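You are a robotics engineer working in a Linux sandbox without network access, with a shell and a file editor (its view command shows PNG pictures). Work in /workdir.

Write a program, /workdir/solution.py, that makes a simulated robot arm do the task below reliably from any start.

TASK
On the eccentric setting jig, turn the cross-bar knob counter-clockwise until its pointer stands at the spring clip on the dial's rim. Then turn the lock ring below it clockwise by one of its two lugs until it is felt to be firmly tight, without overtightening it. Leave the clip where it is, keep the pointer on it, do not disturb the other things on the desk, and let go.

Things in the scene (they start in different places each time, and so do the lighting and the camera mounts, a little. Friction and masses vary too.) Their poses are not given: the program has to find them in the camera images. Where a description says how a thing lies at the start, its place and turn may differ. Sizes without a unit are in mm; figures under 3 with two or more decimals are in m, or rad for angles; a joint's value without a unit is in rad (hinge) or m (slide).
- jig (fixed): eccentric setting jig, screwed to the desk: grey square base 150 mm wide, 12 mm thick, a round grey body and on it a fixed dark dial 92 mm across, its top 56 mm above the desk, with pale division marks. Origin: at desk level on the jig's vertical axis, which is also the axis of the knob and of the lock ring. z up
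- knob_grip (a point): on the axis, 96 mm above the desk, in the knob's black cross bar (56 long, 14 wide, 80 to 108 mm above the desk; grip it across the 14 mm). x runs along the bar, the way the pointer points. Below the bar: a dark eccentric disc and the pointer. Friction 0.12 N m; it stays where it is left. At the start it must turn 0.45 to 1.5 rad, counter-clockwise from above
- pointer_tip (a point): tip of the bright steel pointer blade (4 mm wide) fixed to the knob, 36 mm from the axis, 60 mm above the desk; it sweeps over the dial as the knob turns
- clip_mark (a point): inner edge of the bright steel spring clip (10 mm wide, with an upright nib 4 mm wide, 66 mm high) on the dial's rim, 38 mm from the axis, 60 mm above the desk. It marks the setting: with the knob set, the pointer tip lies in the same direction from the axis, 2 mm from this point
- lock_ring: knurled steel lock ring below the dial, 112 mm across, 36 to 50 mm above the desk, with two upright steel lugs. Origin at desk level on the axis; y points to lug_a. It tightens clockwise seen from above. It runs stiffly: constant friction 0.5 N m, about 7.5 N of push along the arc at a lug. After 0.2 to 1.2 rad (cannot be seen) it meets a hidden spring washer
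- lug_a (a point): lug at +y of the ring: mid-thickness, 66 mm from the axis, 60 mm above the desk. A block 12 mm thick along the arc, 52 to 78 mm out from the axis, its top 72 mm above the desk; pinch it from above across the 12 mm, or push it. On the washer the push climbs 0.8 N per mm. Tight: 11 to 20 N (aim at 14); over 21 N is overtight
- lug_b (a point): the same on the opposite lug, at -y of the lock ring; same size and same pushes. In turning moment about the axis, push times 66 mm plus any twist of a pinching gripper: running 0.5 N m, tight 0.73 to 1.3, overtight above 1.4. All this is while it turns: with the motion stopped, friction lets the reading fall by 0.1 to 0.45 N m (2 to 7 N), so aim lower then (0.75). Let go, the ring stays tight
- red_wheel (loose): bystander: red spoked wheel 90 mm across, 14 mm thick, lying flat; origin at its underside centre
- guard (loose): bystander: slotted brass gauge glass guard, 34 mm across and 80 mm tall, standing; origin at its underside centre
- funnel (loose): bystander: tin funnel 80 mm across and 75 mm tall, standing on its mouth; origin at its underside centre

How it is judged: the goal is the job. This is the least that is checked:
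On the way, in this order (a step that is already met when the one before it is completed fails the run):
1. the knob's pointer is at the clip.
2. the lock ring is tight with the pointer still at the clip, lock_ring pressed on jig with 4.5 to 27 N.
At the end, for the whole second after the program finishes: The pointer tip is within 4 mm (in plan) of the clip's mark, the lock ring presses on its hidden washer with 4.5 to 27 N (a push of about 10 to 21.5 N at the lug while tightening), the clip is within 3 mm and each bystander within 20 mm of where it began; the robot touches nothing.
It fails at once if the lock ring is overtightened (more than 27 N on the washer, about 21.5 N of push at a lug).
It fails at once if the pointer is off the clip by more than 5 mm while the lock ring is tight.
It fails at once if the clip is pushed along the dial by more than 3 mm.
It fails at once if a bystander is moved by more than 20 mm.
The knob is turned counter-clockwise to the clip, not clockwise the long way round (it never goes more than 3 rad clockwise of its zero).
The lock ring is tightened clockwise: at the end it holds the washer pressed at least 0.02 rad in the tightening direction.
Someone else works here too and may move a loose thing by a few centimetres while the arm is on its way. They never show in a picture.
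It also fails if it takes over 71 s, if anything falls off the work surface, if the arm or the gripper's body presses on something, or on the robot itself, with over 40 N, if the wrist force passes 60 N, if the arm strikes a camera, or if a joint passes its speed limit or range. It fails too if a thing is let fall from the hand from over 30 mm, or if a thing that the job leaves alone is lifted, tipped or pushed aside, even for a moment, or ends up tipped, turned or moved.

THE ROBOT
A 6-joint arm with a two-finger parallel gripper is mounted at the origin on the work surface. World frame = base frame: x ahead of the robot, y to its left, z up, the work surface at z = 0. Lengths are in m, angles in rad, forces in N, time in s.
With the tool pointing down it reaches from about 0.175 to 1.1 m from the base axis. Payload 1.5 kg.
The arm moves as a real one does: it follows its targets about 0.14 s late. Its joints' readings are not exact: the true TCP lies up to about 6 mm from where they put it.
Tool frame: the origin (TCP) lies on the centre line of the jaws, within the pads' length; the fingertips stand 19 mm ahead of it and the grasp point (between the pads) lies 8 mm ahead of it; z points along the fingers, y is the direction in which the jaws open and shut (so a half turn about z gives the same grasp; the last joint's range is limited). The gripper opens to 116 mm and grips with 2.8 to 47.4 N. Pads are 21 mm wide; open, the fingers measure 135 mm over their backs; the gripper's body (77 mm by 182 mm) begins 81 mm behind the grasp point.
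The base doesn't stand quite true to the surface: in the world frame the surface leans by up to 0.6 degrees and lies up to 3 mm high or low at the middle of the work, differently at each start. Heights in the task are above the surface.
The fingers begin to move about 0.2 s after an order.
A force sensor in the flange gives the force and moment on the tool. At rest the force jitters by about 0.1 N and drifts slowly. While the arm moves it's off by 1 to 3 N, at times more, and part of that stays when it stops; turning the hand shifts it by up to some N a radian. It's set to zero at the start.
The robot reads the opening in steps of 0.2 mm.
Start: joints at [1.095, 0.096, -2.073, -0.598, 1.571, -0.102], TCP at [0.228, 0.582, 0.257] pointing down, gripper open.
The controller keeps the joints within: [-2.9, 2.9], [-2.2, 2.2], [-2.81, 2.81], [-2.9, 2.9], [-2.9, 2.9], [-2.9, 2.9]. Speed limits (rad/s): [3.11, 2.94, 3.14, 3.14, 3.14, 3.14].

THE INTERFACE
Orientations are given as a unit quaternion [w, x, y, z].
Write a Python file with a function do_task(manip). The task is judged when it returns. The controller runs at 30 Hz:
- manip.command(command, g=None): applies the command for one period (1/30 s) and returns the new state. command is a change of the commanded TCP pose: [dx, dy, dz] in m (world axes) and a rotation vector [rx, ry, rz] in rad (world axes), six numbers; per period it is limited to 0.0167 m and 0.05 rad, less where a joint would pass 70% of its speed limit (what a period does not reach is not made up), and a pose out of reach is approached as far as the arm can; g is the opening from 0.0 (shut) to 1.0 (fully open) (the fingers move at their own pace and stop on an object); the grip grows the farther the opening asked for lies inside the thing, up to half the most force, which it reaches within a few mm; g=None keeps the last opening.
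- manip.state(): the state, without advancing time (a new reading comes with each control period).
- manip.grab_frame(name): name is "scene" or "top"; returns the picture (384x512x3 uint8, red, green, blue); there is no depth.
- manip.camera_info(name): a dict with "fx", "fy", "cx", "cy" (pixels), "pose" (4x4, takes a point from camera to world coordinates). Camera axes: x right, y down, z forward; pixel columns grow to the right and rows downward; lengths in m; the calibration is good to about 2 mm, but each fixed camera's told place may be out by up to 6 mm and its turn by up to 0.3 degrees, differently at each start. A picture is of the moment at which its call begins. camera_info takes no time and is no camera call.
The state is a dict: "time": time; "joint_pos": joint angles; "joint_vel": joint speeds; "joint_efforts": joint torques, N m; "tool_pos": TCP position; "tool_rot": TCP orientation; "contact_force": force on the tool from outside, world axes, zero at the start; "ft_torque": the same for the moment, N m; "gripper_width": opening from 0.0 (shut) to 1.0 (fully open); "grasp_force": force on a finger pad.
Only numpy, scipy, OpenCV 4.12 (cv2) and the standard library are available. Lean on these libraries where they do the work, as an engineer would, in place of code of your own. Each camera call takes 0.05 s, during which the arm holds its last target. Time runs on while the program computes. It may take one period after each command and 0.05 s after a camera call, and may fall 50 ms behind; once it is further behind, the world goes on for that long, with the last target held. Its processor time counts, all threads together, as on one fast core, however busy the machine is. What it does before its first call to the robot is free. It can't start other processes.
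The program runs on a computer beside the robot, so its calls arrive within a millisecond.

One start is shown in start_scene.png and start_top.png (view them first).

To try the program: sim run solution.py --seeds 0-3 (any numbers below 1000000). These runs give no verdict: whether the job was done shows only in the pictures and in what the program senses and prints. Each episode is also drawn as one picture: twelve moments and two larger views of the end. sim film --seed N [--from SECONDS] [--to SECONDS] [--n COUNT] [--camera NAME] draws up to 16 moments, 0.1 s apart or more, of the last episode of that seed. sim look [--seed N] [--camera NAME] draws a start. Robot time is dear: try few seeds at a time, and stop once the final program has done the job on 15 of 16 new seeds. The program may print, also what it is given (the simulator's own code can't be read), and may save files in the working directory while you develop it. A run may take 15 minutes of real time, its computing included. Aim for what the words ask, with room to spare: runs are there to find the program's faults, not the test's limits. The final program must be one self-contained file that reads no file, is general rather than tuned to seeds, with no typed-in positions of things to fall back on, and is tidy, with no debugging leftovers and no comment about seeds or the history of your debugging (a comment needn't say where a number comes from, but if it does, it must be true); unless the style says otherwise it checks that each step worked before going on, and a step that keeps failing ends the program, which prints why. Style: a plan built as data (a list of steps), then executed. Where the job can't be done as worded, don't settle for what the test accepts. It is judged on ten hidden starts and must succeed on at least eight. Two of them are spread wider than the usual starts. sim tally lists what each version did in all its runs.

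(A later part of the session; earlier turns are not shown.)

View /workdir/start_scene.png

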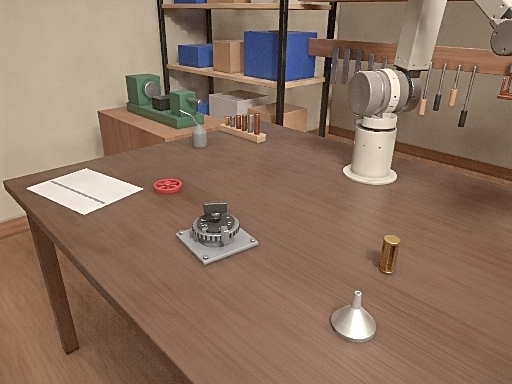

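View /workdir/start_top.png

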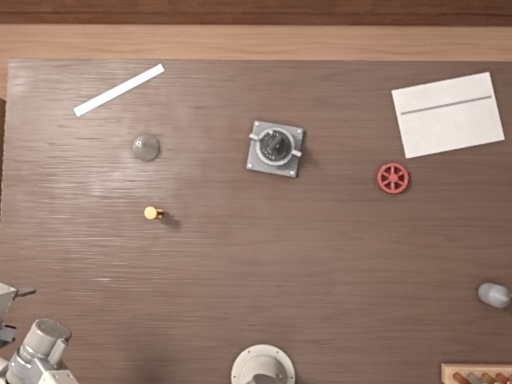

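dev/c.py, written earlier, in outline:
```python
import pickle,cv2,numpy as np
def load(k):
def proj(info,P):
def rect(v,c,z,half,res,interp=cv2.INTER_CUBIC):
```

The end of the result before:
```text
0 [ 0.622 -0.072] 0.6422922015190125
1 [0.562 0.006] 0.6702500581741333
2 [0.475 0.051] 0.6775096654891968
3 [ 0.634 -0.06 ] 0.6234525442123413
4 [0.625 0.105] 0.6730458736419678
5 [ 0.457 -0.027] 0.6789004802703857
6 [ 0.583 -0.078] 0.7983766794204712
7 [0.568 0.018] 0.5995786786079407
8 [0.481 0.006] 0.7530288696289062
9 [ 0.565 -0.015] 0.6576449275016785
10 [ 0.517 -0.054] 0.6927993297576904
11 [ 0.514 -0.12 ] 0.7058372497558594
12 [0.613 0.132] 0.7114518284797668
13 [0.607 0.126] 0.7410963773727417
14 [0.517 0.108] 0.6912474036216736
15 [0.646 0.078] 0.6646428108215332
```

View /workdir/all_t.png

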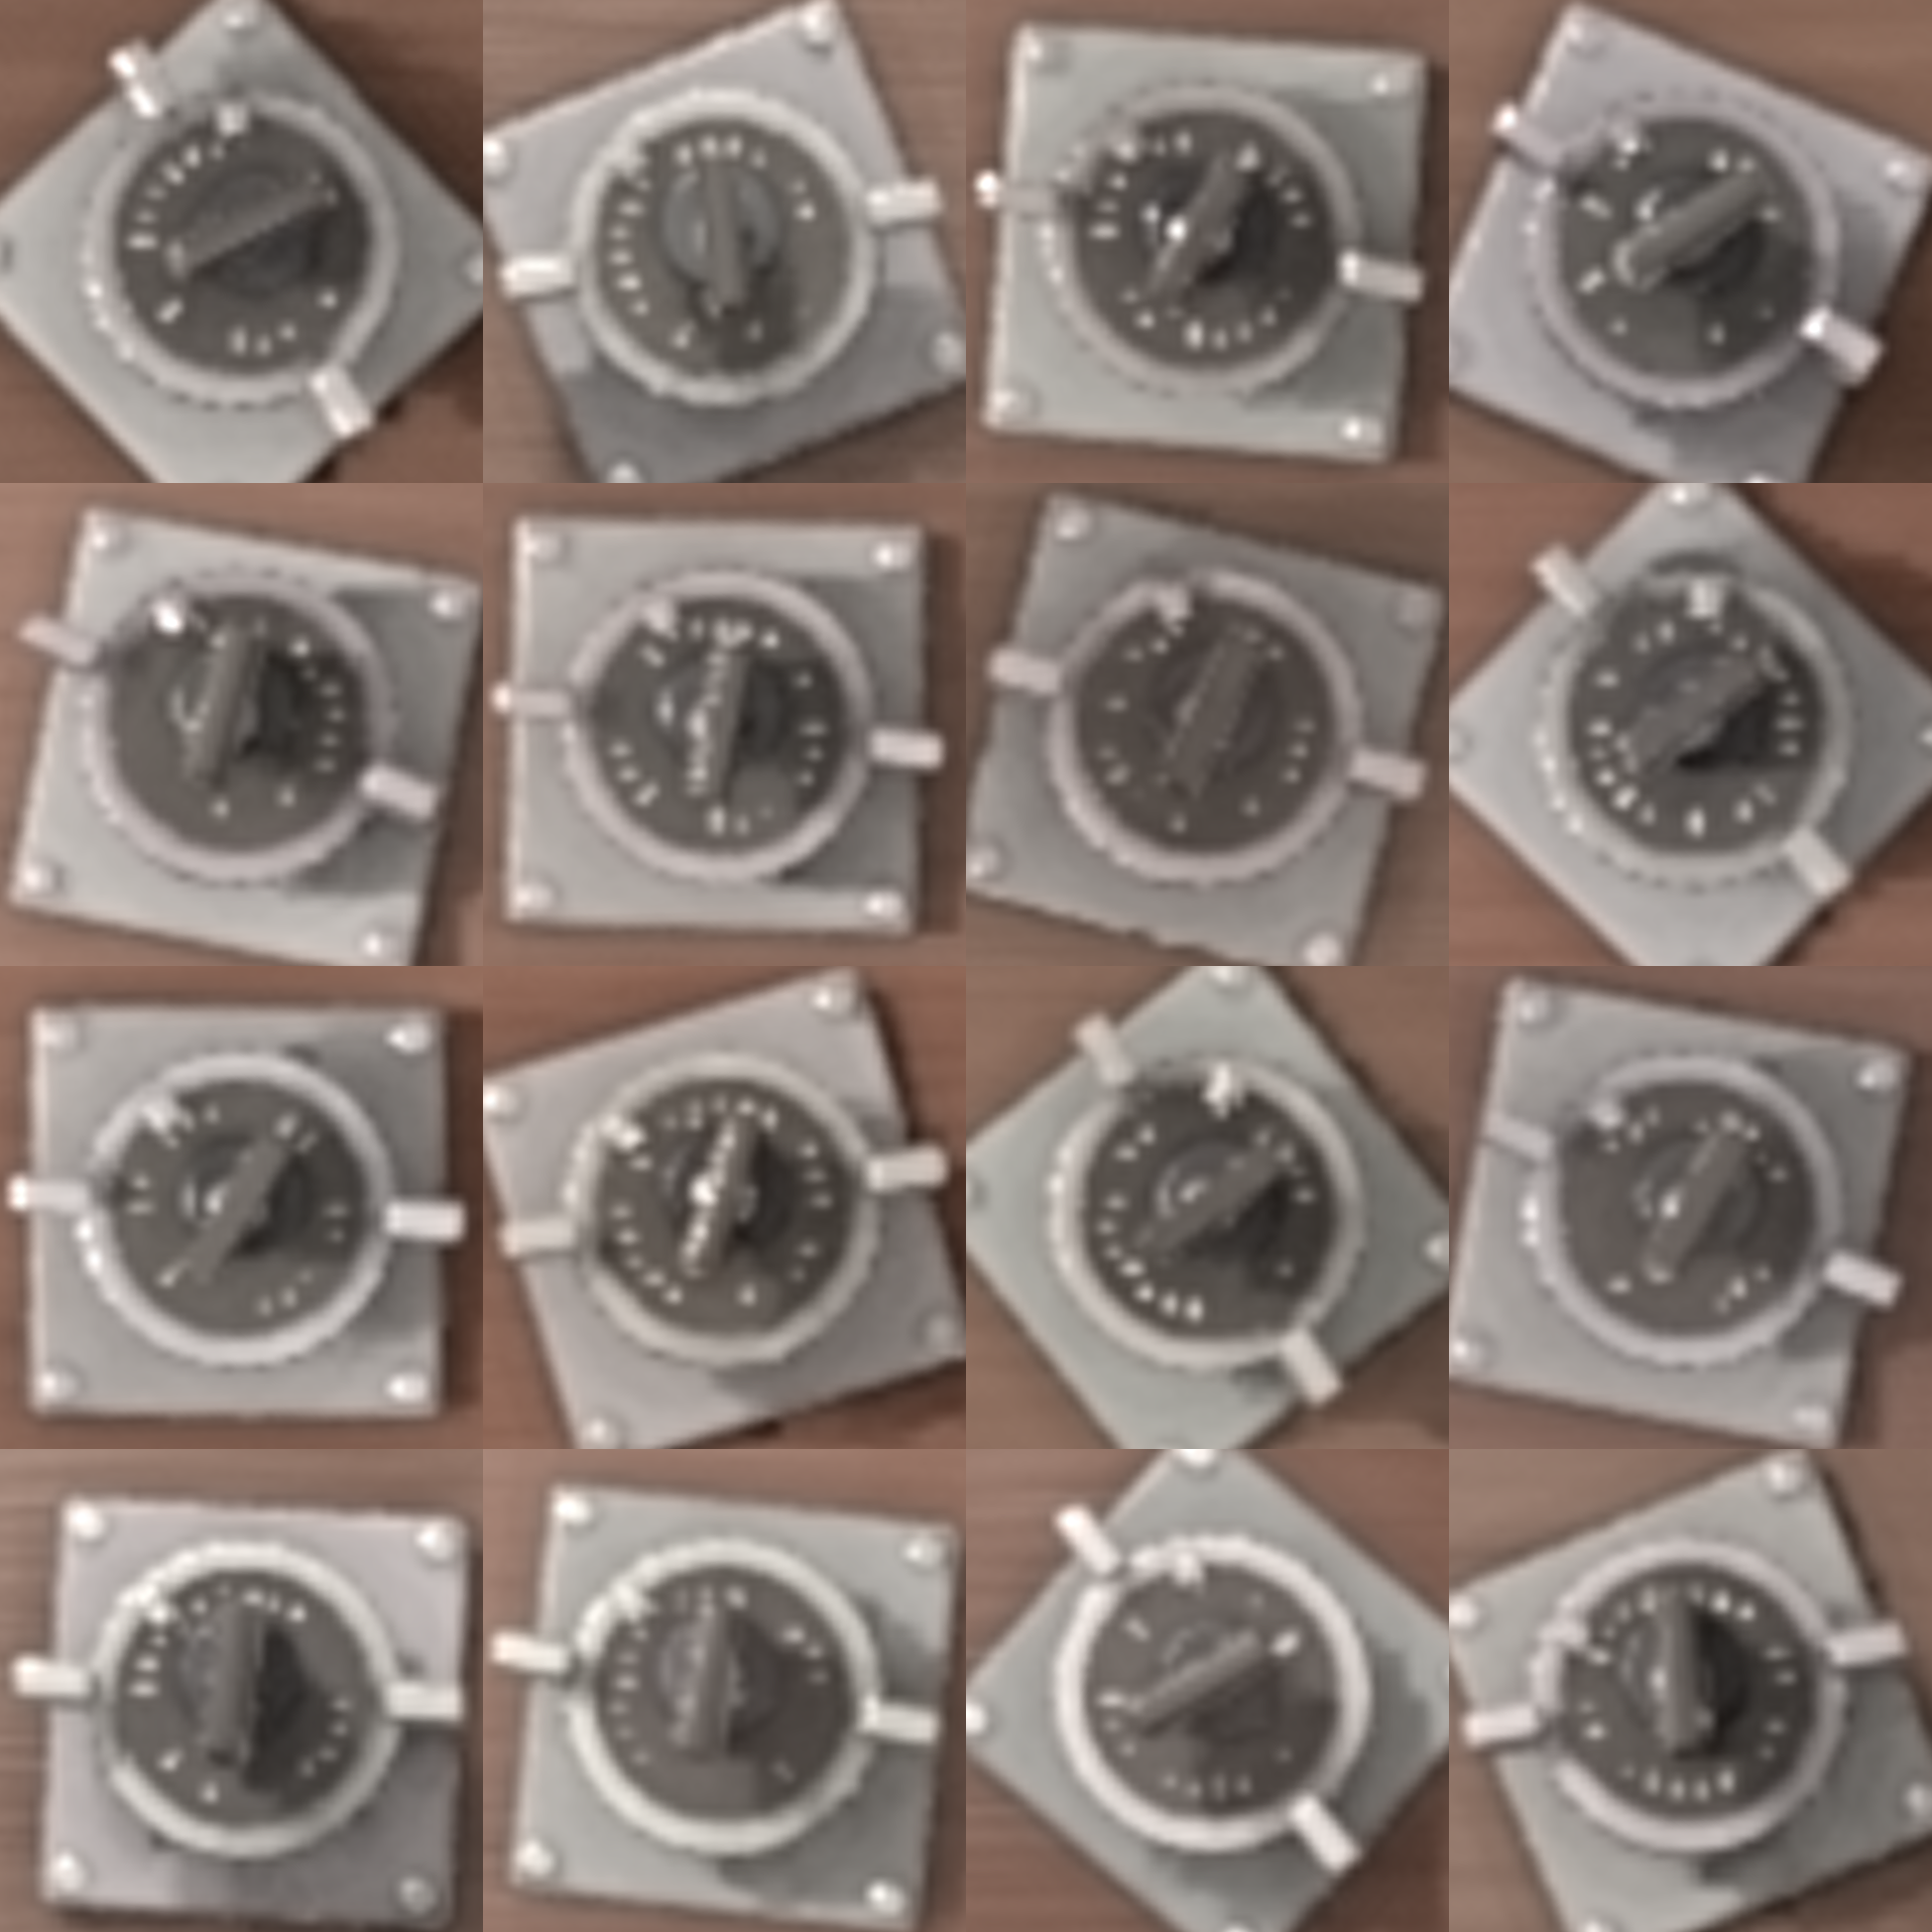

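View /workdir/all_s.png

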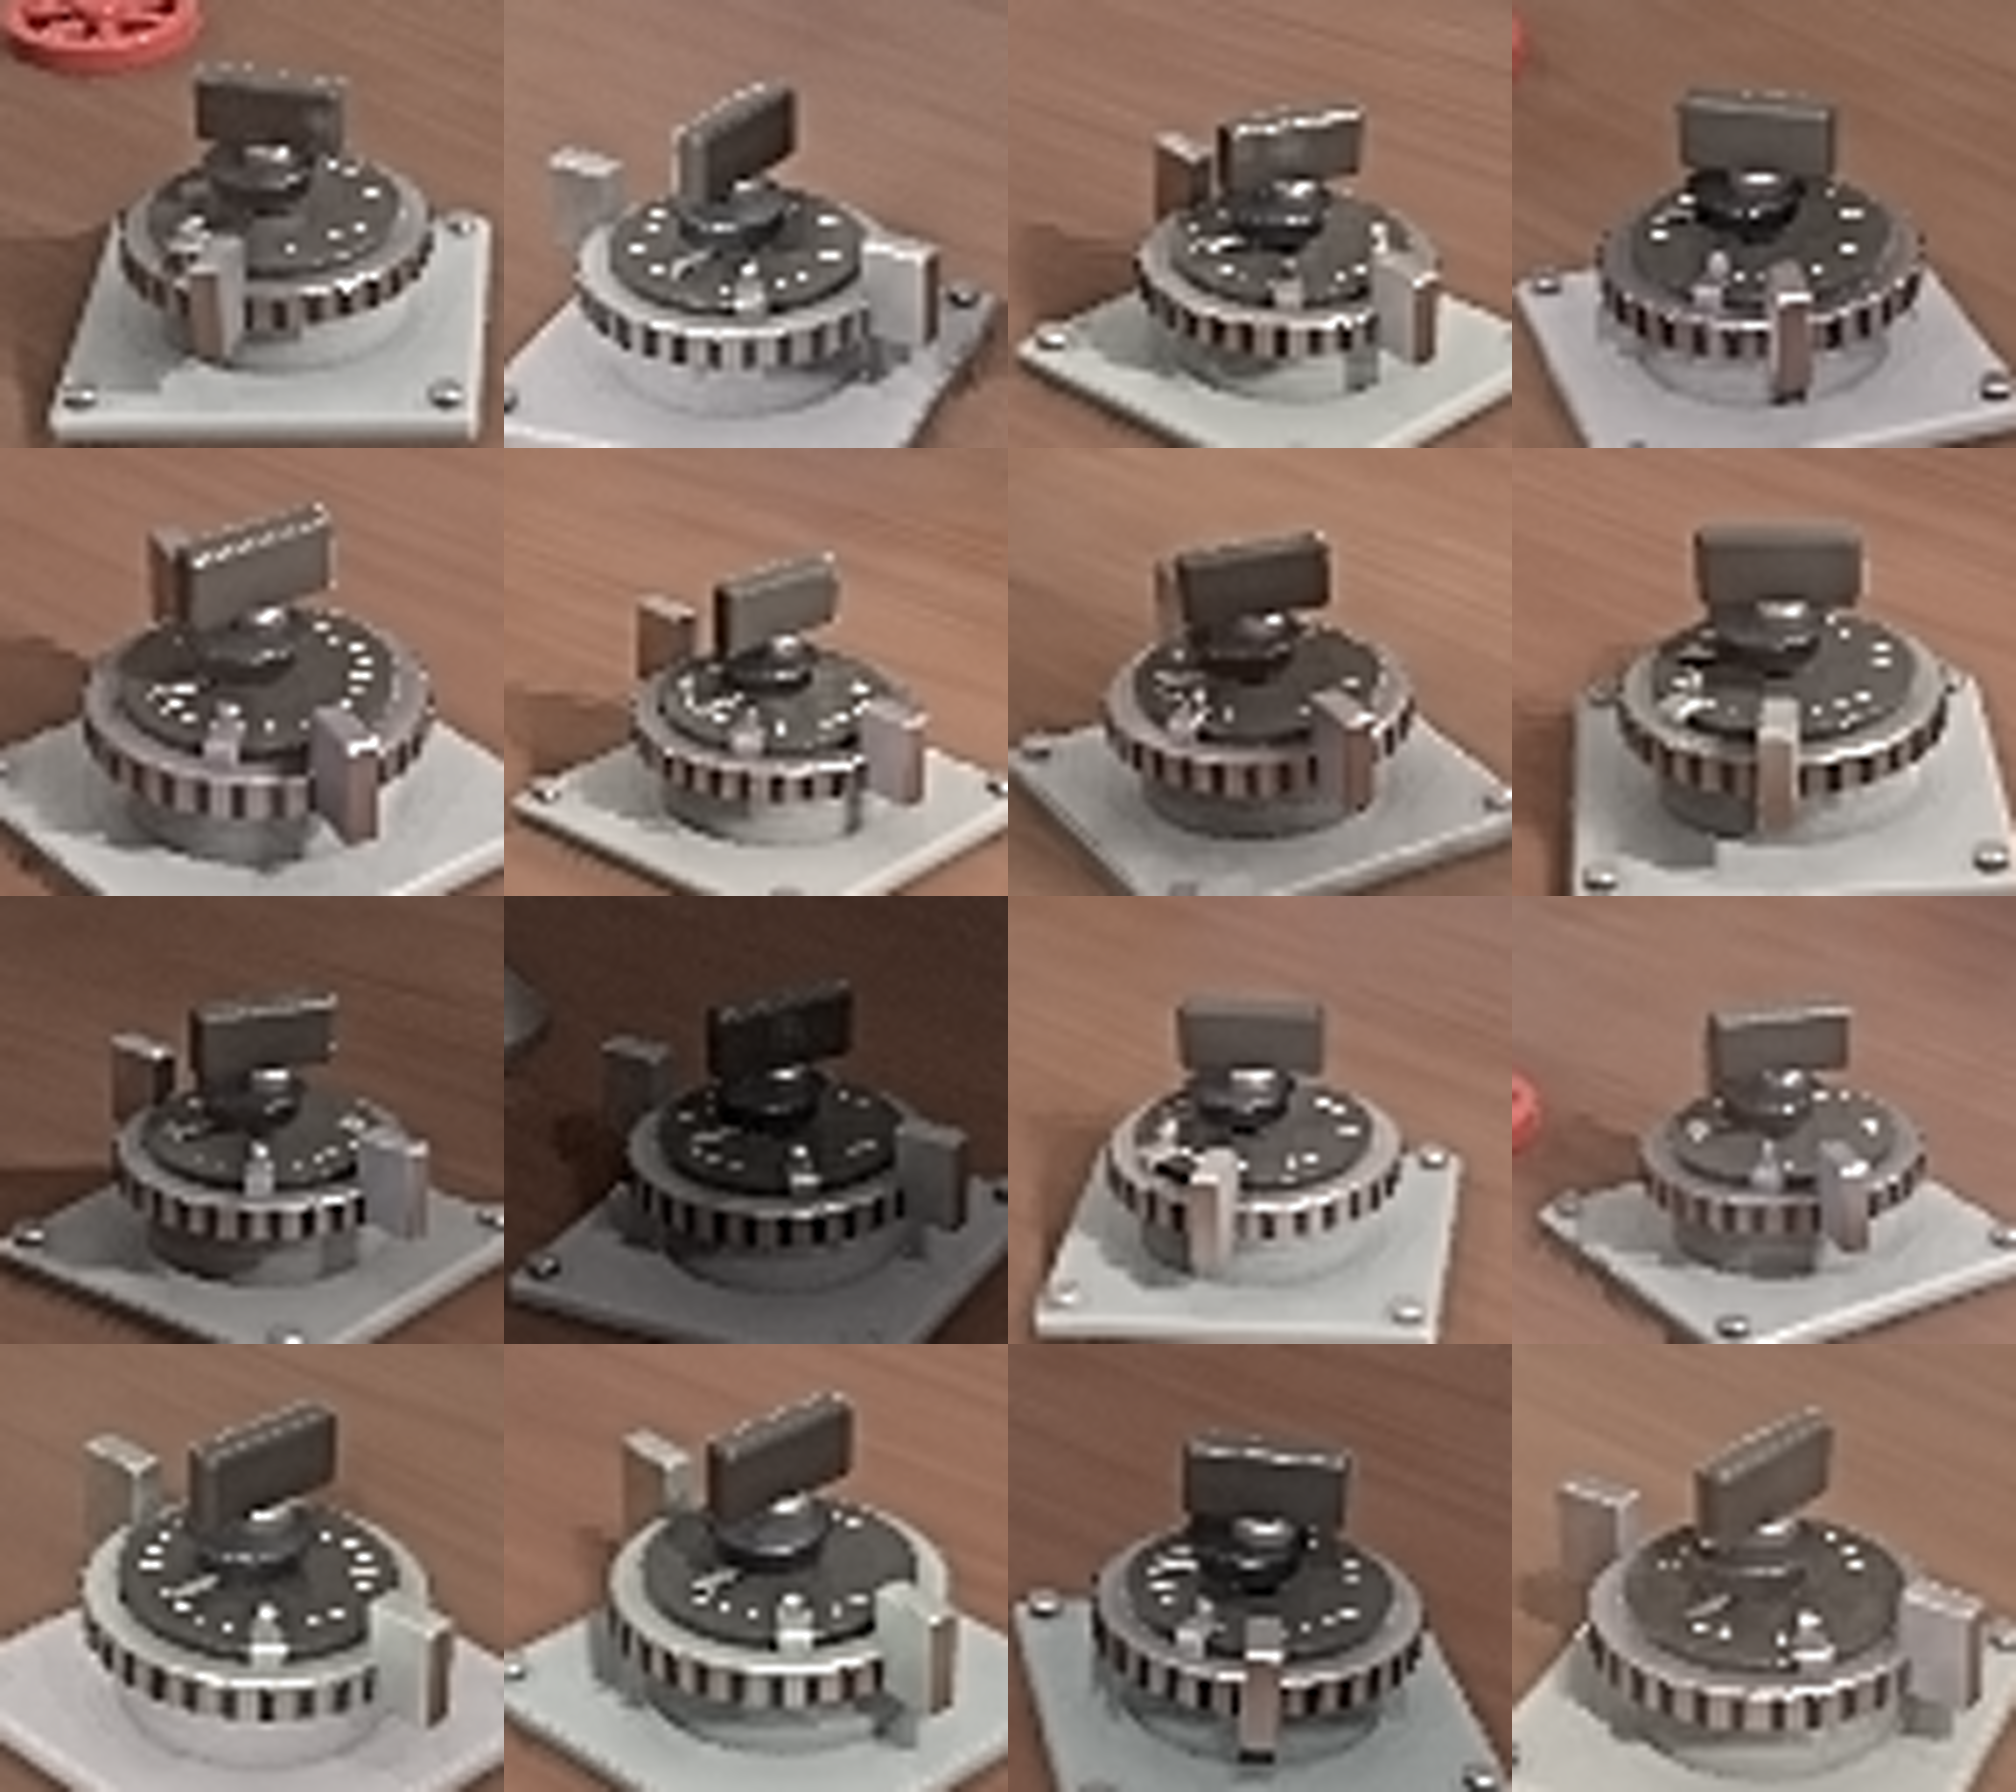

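```bash
cd /workdir; cat > dev/vis.py <<'E'
import cv2
import numpy as np
from scipy import ndimage, optimize

BASE_HALF, BASE_TOP = 0.075, 0.012
DIAL_R, DIAL_TOP = 0.046, 0.056
RING_R, RING_TOP = 0.056, 0.050
BAR_HALF_LENGTH, BAR_WIDTH, BAR_BOTTOM, BAR_TOP = 0.028, 0.014, 0.080, 0.108
LUG_INNER, LUG_OUTER, LUG_WIDTH, LUG_TOP = 0.052, 0.078, 0.012, 0.072
CLIP_WIDTH, CLIP_TOP = 0.010, 0.060
KNOB_TURN = (0.45, 1.5)

def wrap(a, period=2*np.pi):
    return (a + period/2) % period - period/2

class View:
    def __init__(self, image, info):
        self.image, self.info = image, info
        self.eye = info["pose"][:3, 3]
        self.axis = np.zeros(2)
    def project(self, points):
        i = self.info
        q = (points - self.eye) @ i["pose"][:3, :3]
        return q[..., :2] / q[..., 2:] * (i["fx"], i["fy"]) + (i["cx"], i["cy"])
    def pixel(self, angle, along, across, z):
        c, s = np.cos(angle), np.sin(angle)
        xyz = np.broadcast_arrays(self.axis[0] + along*c - across*s, self.axis[1] + along*s + across*c, z)
        return self.project(np.stack(xyz, -1))
    def colour(self, uv):
        flat = uv.reshape(-1, uv.shape[-2], 2).astype(np.float32)
        out = cv2.remap(self.image, flat, None, cv2.INTER_LINEAR, borderMode=cv2.BORDER_REPLICATE)
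        return out.reshape(uv.shape[:-1] + (3,))
    def step(self, uv, reach=0.8):
        t = np.gradient(uv, axis=-2)
        n = t[..., ::-1] * (1, -1) / (np.linalg.norm(t, axis=-1, keepdims=True) + 1e-9)
        return np.log(self.colour(uv + reach*n) + 10) - np.log(self.colour(uv - reach*n) + 10)

def find_axis(top):
    cell = 0.003
    xs, ys = np.arange(0.2, 1.0, cell), np.arange(-0.55, 0.55, cell)
    top.axis = np.zeros(2)
    plan = top.colour(top.pixel(0.0, xs[:, None], ys[None, :], RING_TOP))
    grey = plan.mean(2)
    chroma = (plan.max(2) - plan.min(2)) / (plan.max(2) + 10)
    n = 38
    r = np.hypot(*np.mgrid[-n:n+1, -n:n+1]) * cell
    k = 15
    disc = (r > DIAL_R).astype(np.float32)[k:-k, k:-k]
    a = cv2.matchTemplate(grey, disc, cv2.TM_CCOEFF_NORMED)[k:-k, k:-k]
    b = cv2.matchTemplate(chroma, (r > 0.085).astype(np.float32), cv2.TM_CCOEFF_NORMED)
    score = np.minimum(a, b)
    i, j = np.unravel_index(score.argmax(), score.shape)
    s2=score.copy(); s2[max(i-20,0):i+20,max(j-20,0):j+20]=-1
    return np.array([xs[i+n], ys[j+n]]), score[i, j], s2.max()

def dial_contrast(view):
    a = np.linspace(0, 2*np.pi, 96, endpoint=False)
    toward = np.cos(a - np.arctan2(*(view.eye[:2] - view.axis)[::-1]))
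    z = np.where(toward > 0, RING_TOP, DIAL_TOP)
    s = np.concatenate([view.step(view.pixel(a[toward>0.0]*0+np.sort(wrap(a[toward>0]-az(view)))+az(view), DIAL_R, 0, RING_TOP))])
def az(view):
    d = view.eye[:2] - view.axis
    return np.arctan2(d[1], d[0])
def dial_contrast(view):
    half = np.linspace(-np.pi/2, np.pi/2, 48) + az(view)
    uv = view.pixel(np.stack([half, half + np.pi]), DIAL_R, 0.0, np.array([[RING_TOP], [DIAL_TOP]]))
    return np.tanh(-view.step(uv).mean(-1) / 0.6).mean()

def centre(view, guess, reach):
    def cost(xy):
        view.axis = xy
        return -dial_contrast(view)
    offs = np.arange(-reach, reach + 1e-6, 0.002)
    best = min((guess + (dx, dy) for dx in offs for dy in offs), key=cost)
    res = optimize.minimize(cost, best, method="Nelder-Mead", options=dict(xatol=5e-5, fatol=1e-3, initial_simplex=best + [[0, 0], [0.001, 0], [0, 0.001]]))
    view.axis = res.x
    return -res.fun

def block_contrast(view, angles, inner, outer, width, top, drop):
    a = angles[:, None]
    t = np.linspace(0.08, 0.92, 12)
    corners = np.array([(inner, -width/2), (outer, -width/2), (outer, width/2), (inner, width/2)])
    total = np.zeros(len(angles))
    for p, q in zip(corners, np.roll(corners, -1, 0)):
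        for uv in (view.pixel(a, p[0] + t*(q[0]-p[0]), p[1] + t*(q[1]-p[1]), top), view.pixel(a, p[0], p[1], top - t*drop)):
            length = np.linalg.norm(uv[:, -1] - uv[:, 0], axis=-1)
            total += length * np.tanh(np.linalg.norm(np.median(view.step(uv), axis=1), axis=-1) / 0.5)
    return total
ANG = np.arange(0, np.pi, 0.01)
def bar_score(v): return block_contrast(v, ANG, -BAR_HALF_LENGTH, BAR_HALF_LENGTH, BAR_WIDTH, BAR_TOP, 0.02)
def lug_score(v): return sum(block_contrast(v, ANG + k*np.pi, LUG_INNER+.004, LUG_OUTER, LUG_WIDTH, LUG_TOP, 0.02) for k in (0, 1))
E
cat > dev/t1.py <<'E'
import sys;sys.path.insert(0,'dev')
from vis import *;from c import load
import time
rows=[];pl=[]
for k in range(16):
    D=load(k);T=View(*D['top']);S=View(*D['scene']);t=time.process_time()
    c,s,s2=find_axis(T);q=centre(T,c,.004);q2=centre(S,T.axis,.024)
    b=[bar_score(T),bar_score(S)];l=[lug_score(T),lug_score(S)]
    f=lambda x:np.round([wrap(ANG[x[0].argmax()],np.pi),wrap(ANG[x[1].argmax()],np.pi),wrap(ANG[(x[0]+x[1]).argmax()],np.pi)],2)
    print(k,np.round([s,s2,q,q2],2),np.round(T.axis*1e3,1),np.round((S.axis-T.axis)*1e3,1),'bar',f(b),'lug',f(l),round(time.process_time()-t,2))
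    a=np.linspace(1.6,-.8,400)[None];r=np.linspace(.058,.02,150)[:,None]
    rows.append(np.hstack([v.colour(v.pixel(a,r,0,.06)) for v in(T,S)]))
    im=np.full((150,660,3),255,np.uint8)
    for j,x in enumerate((b,l)):
        for y,col in zip((x[0],x[1],x[0]+x[1]),((255,0,0),(0,0,255),(0,0,0))):
            cv2.polylines(im,[np.c_[np.arange(len(y))+330*j,149-y*1.1].astype(np.int32)],False,col)
    pl.append(im)
cv2.imwrite('z.png',np.vstack([np.hstack(rows[i:i+2]) for i in range(0,16,2)])[...,::-1].astype(np.uint8))
cv2.imwrite('z2.png',np.vstack([np.hstack(pl[i:i+2]) for i in range(0,16,2)])[...,::-1].astype(np.uint8))
E
python3 dev/t1.py
```

View /workdir/z.png

View /workdir/z2.png

```text
0 [0.57 0.29 0.54 0.31] [621.  -72.5] [-12.4  -7.7] bar [-1.13 -0.88 -1.14] lug [0.55 0.56 0.56] 0.52
1 [0.55 0.31 0.53 0.44] [560.   7.] [16.1 -1.4] bar [0.02 0.16 0.15] lug [-1.37 -1.41 -1.42] 0.49
2 [0.76 0.34 0.54 0.37] [475.5  52.1] [ 3.7 13.8] bar [-0.58 -0.54 -0.54] lug [1.37 1.31 1.31] 0.52
3 [0.6  0.46 0.5  0.3 ] [632.4 -58.5] [7.7 3. ] bar [-1.11 -1.   -1.  ] lug [0.99 0.56 1.  ] 0.55
4 [0.71 0.3  0.51 0.41] [626.  106.3] [-2.9 -4.6] bar [-0.38 -0.53 -0.5 ] lug [1.16 1.16 1.16] 0.38
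5 [0.71 0.34 0.56 0.49] [456.5 -25.2] [ 9.6 12.1] bar [-0.14 -0.11 -0.14] lug [1.45 1.43 1.43] 0.38
6 [0.73 0.34 0.55 0.47] [582.9 -77. ] [ 4.3 -1.2] bar [-0.44 -0.62 -0.44] lug [1.3 1.3 1.3] 0.39
7 [0.57 0.26 0.49 0.39] [568.2  16. ] [-3.   2.9] bar [-0.97 -0.82 -0.93] lug [0.73 0.28 0.74] 0.49
8 [0.74 0.28 0.58 0.43] [480.6   6.8] [6.4 5.7] bar [-0.52 -0.61 -0.56] lug [1.5  1.47 1.48] 0.42
9 [0.59 0.24 0.59 0.54] [565.5 -14.4] [-2.6  7.7] bar [-0.36 -0.24 -0.24] lug [-1.39  1.11 -1.41] 0.46
10 [0.64 0.33 0.58 0.54] [515.3 -54.4] [11.8  2.2] bar [-1.04 -0.82 -0.9 ] lug [0.57 0.37 0.57] 0.47
11 [0.67 0.31 0.52 0.35] [ 513.7 -118.7] [2. 6.] bar [-0.61 -0.81 -0.77] lug [1.17 1.32 1.18] 0.53
12 [0.7  0.27 0.58 0.41] [610.8 131.6] [3.3 1.6] bar [ 0.13 -0.03 -0.04] lug [1.49 1.49 1.49] 0.49
13 [0.69 0.31 0.62 0.48] [606.1 126.6] [-7.2 -0.1] bar [-0.05 -0.09 -0.05] lug [1.39 1.36 1.37] 0.52
14 [0.5  0.21 0.61 0.37] [516.7 107. ] [11.4  7.5] bar [-1.07 -0.91 -1.03] lug [0.68 0.26 0.66] 0.5
15 [0.59 0.32 0.59 0.41] [645.7  79.2] [5.8 0.3] bar [-0.02  0.16  0.16] lug [-1.36 -1.41 -1.39] 0.5
```

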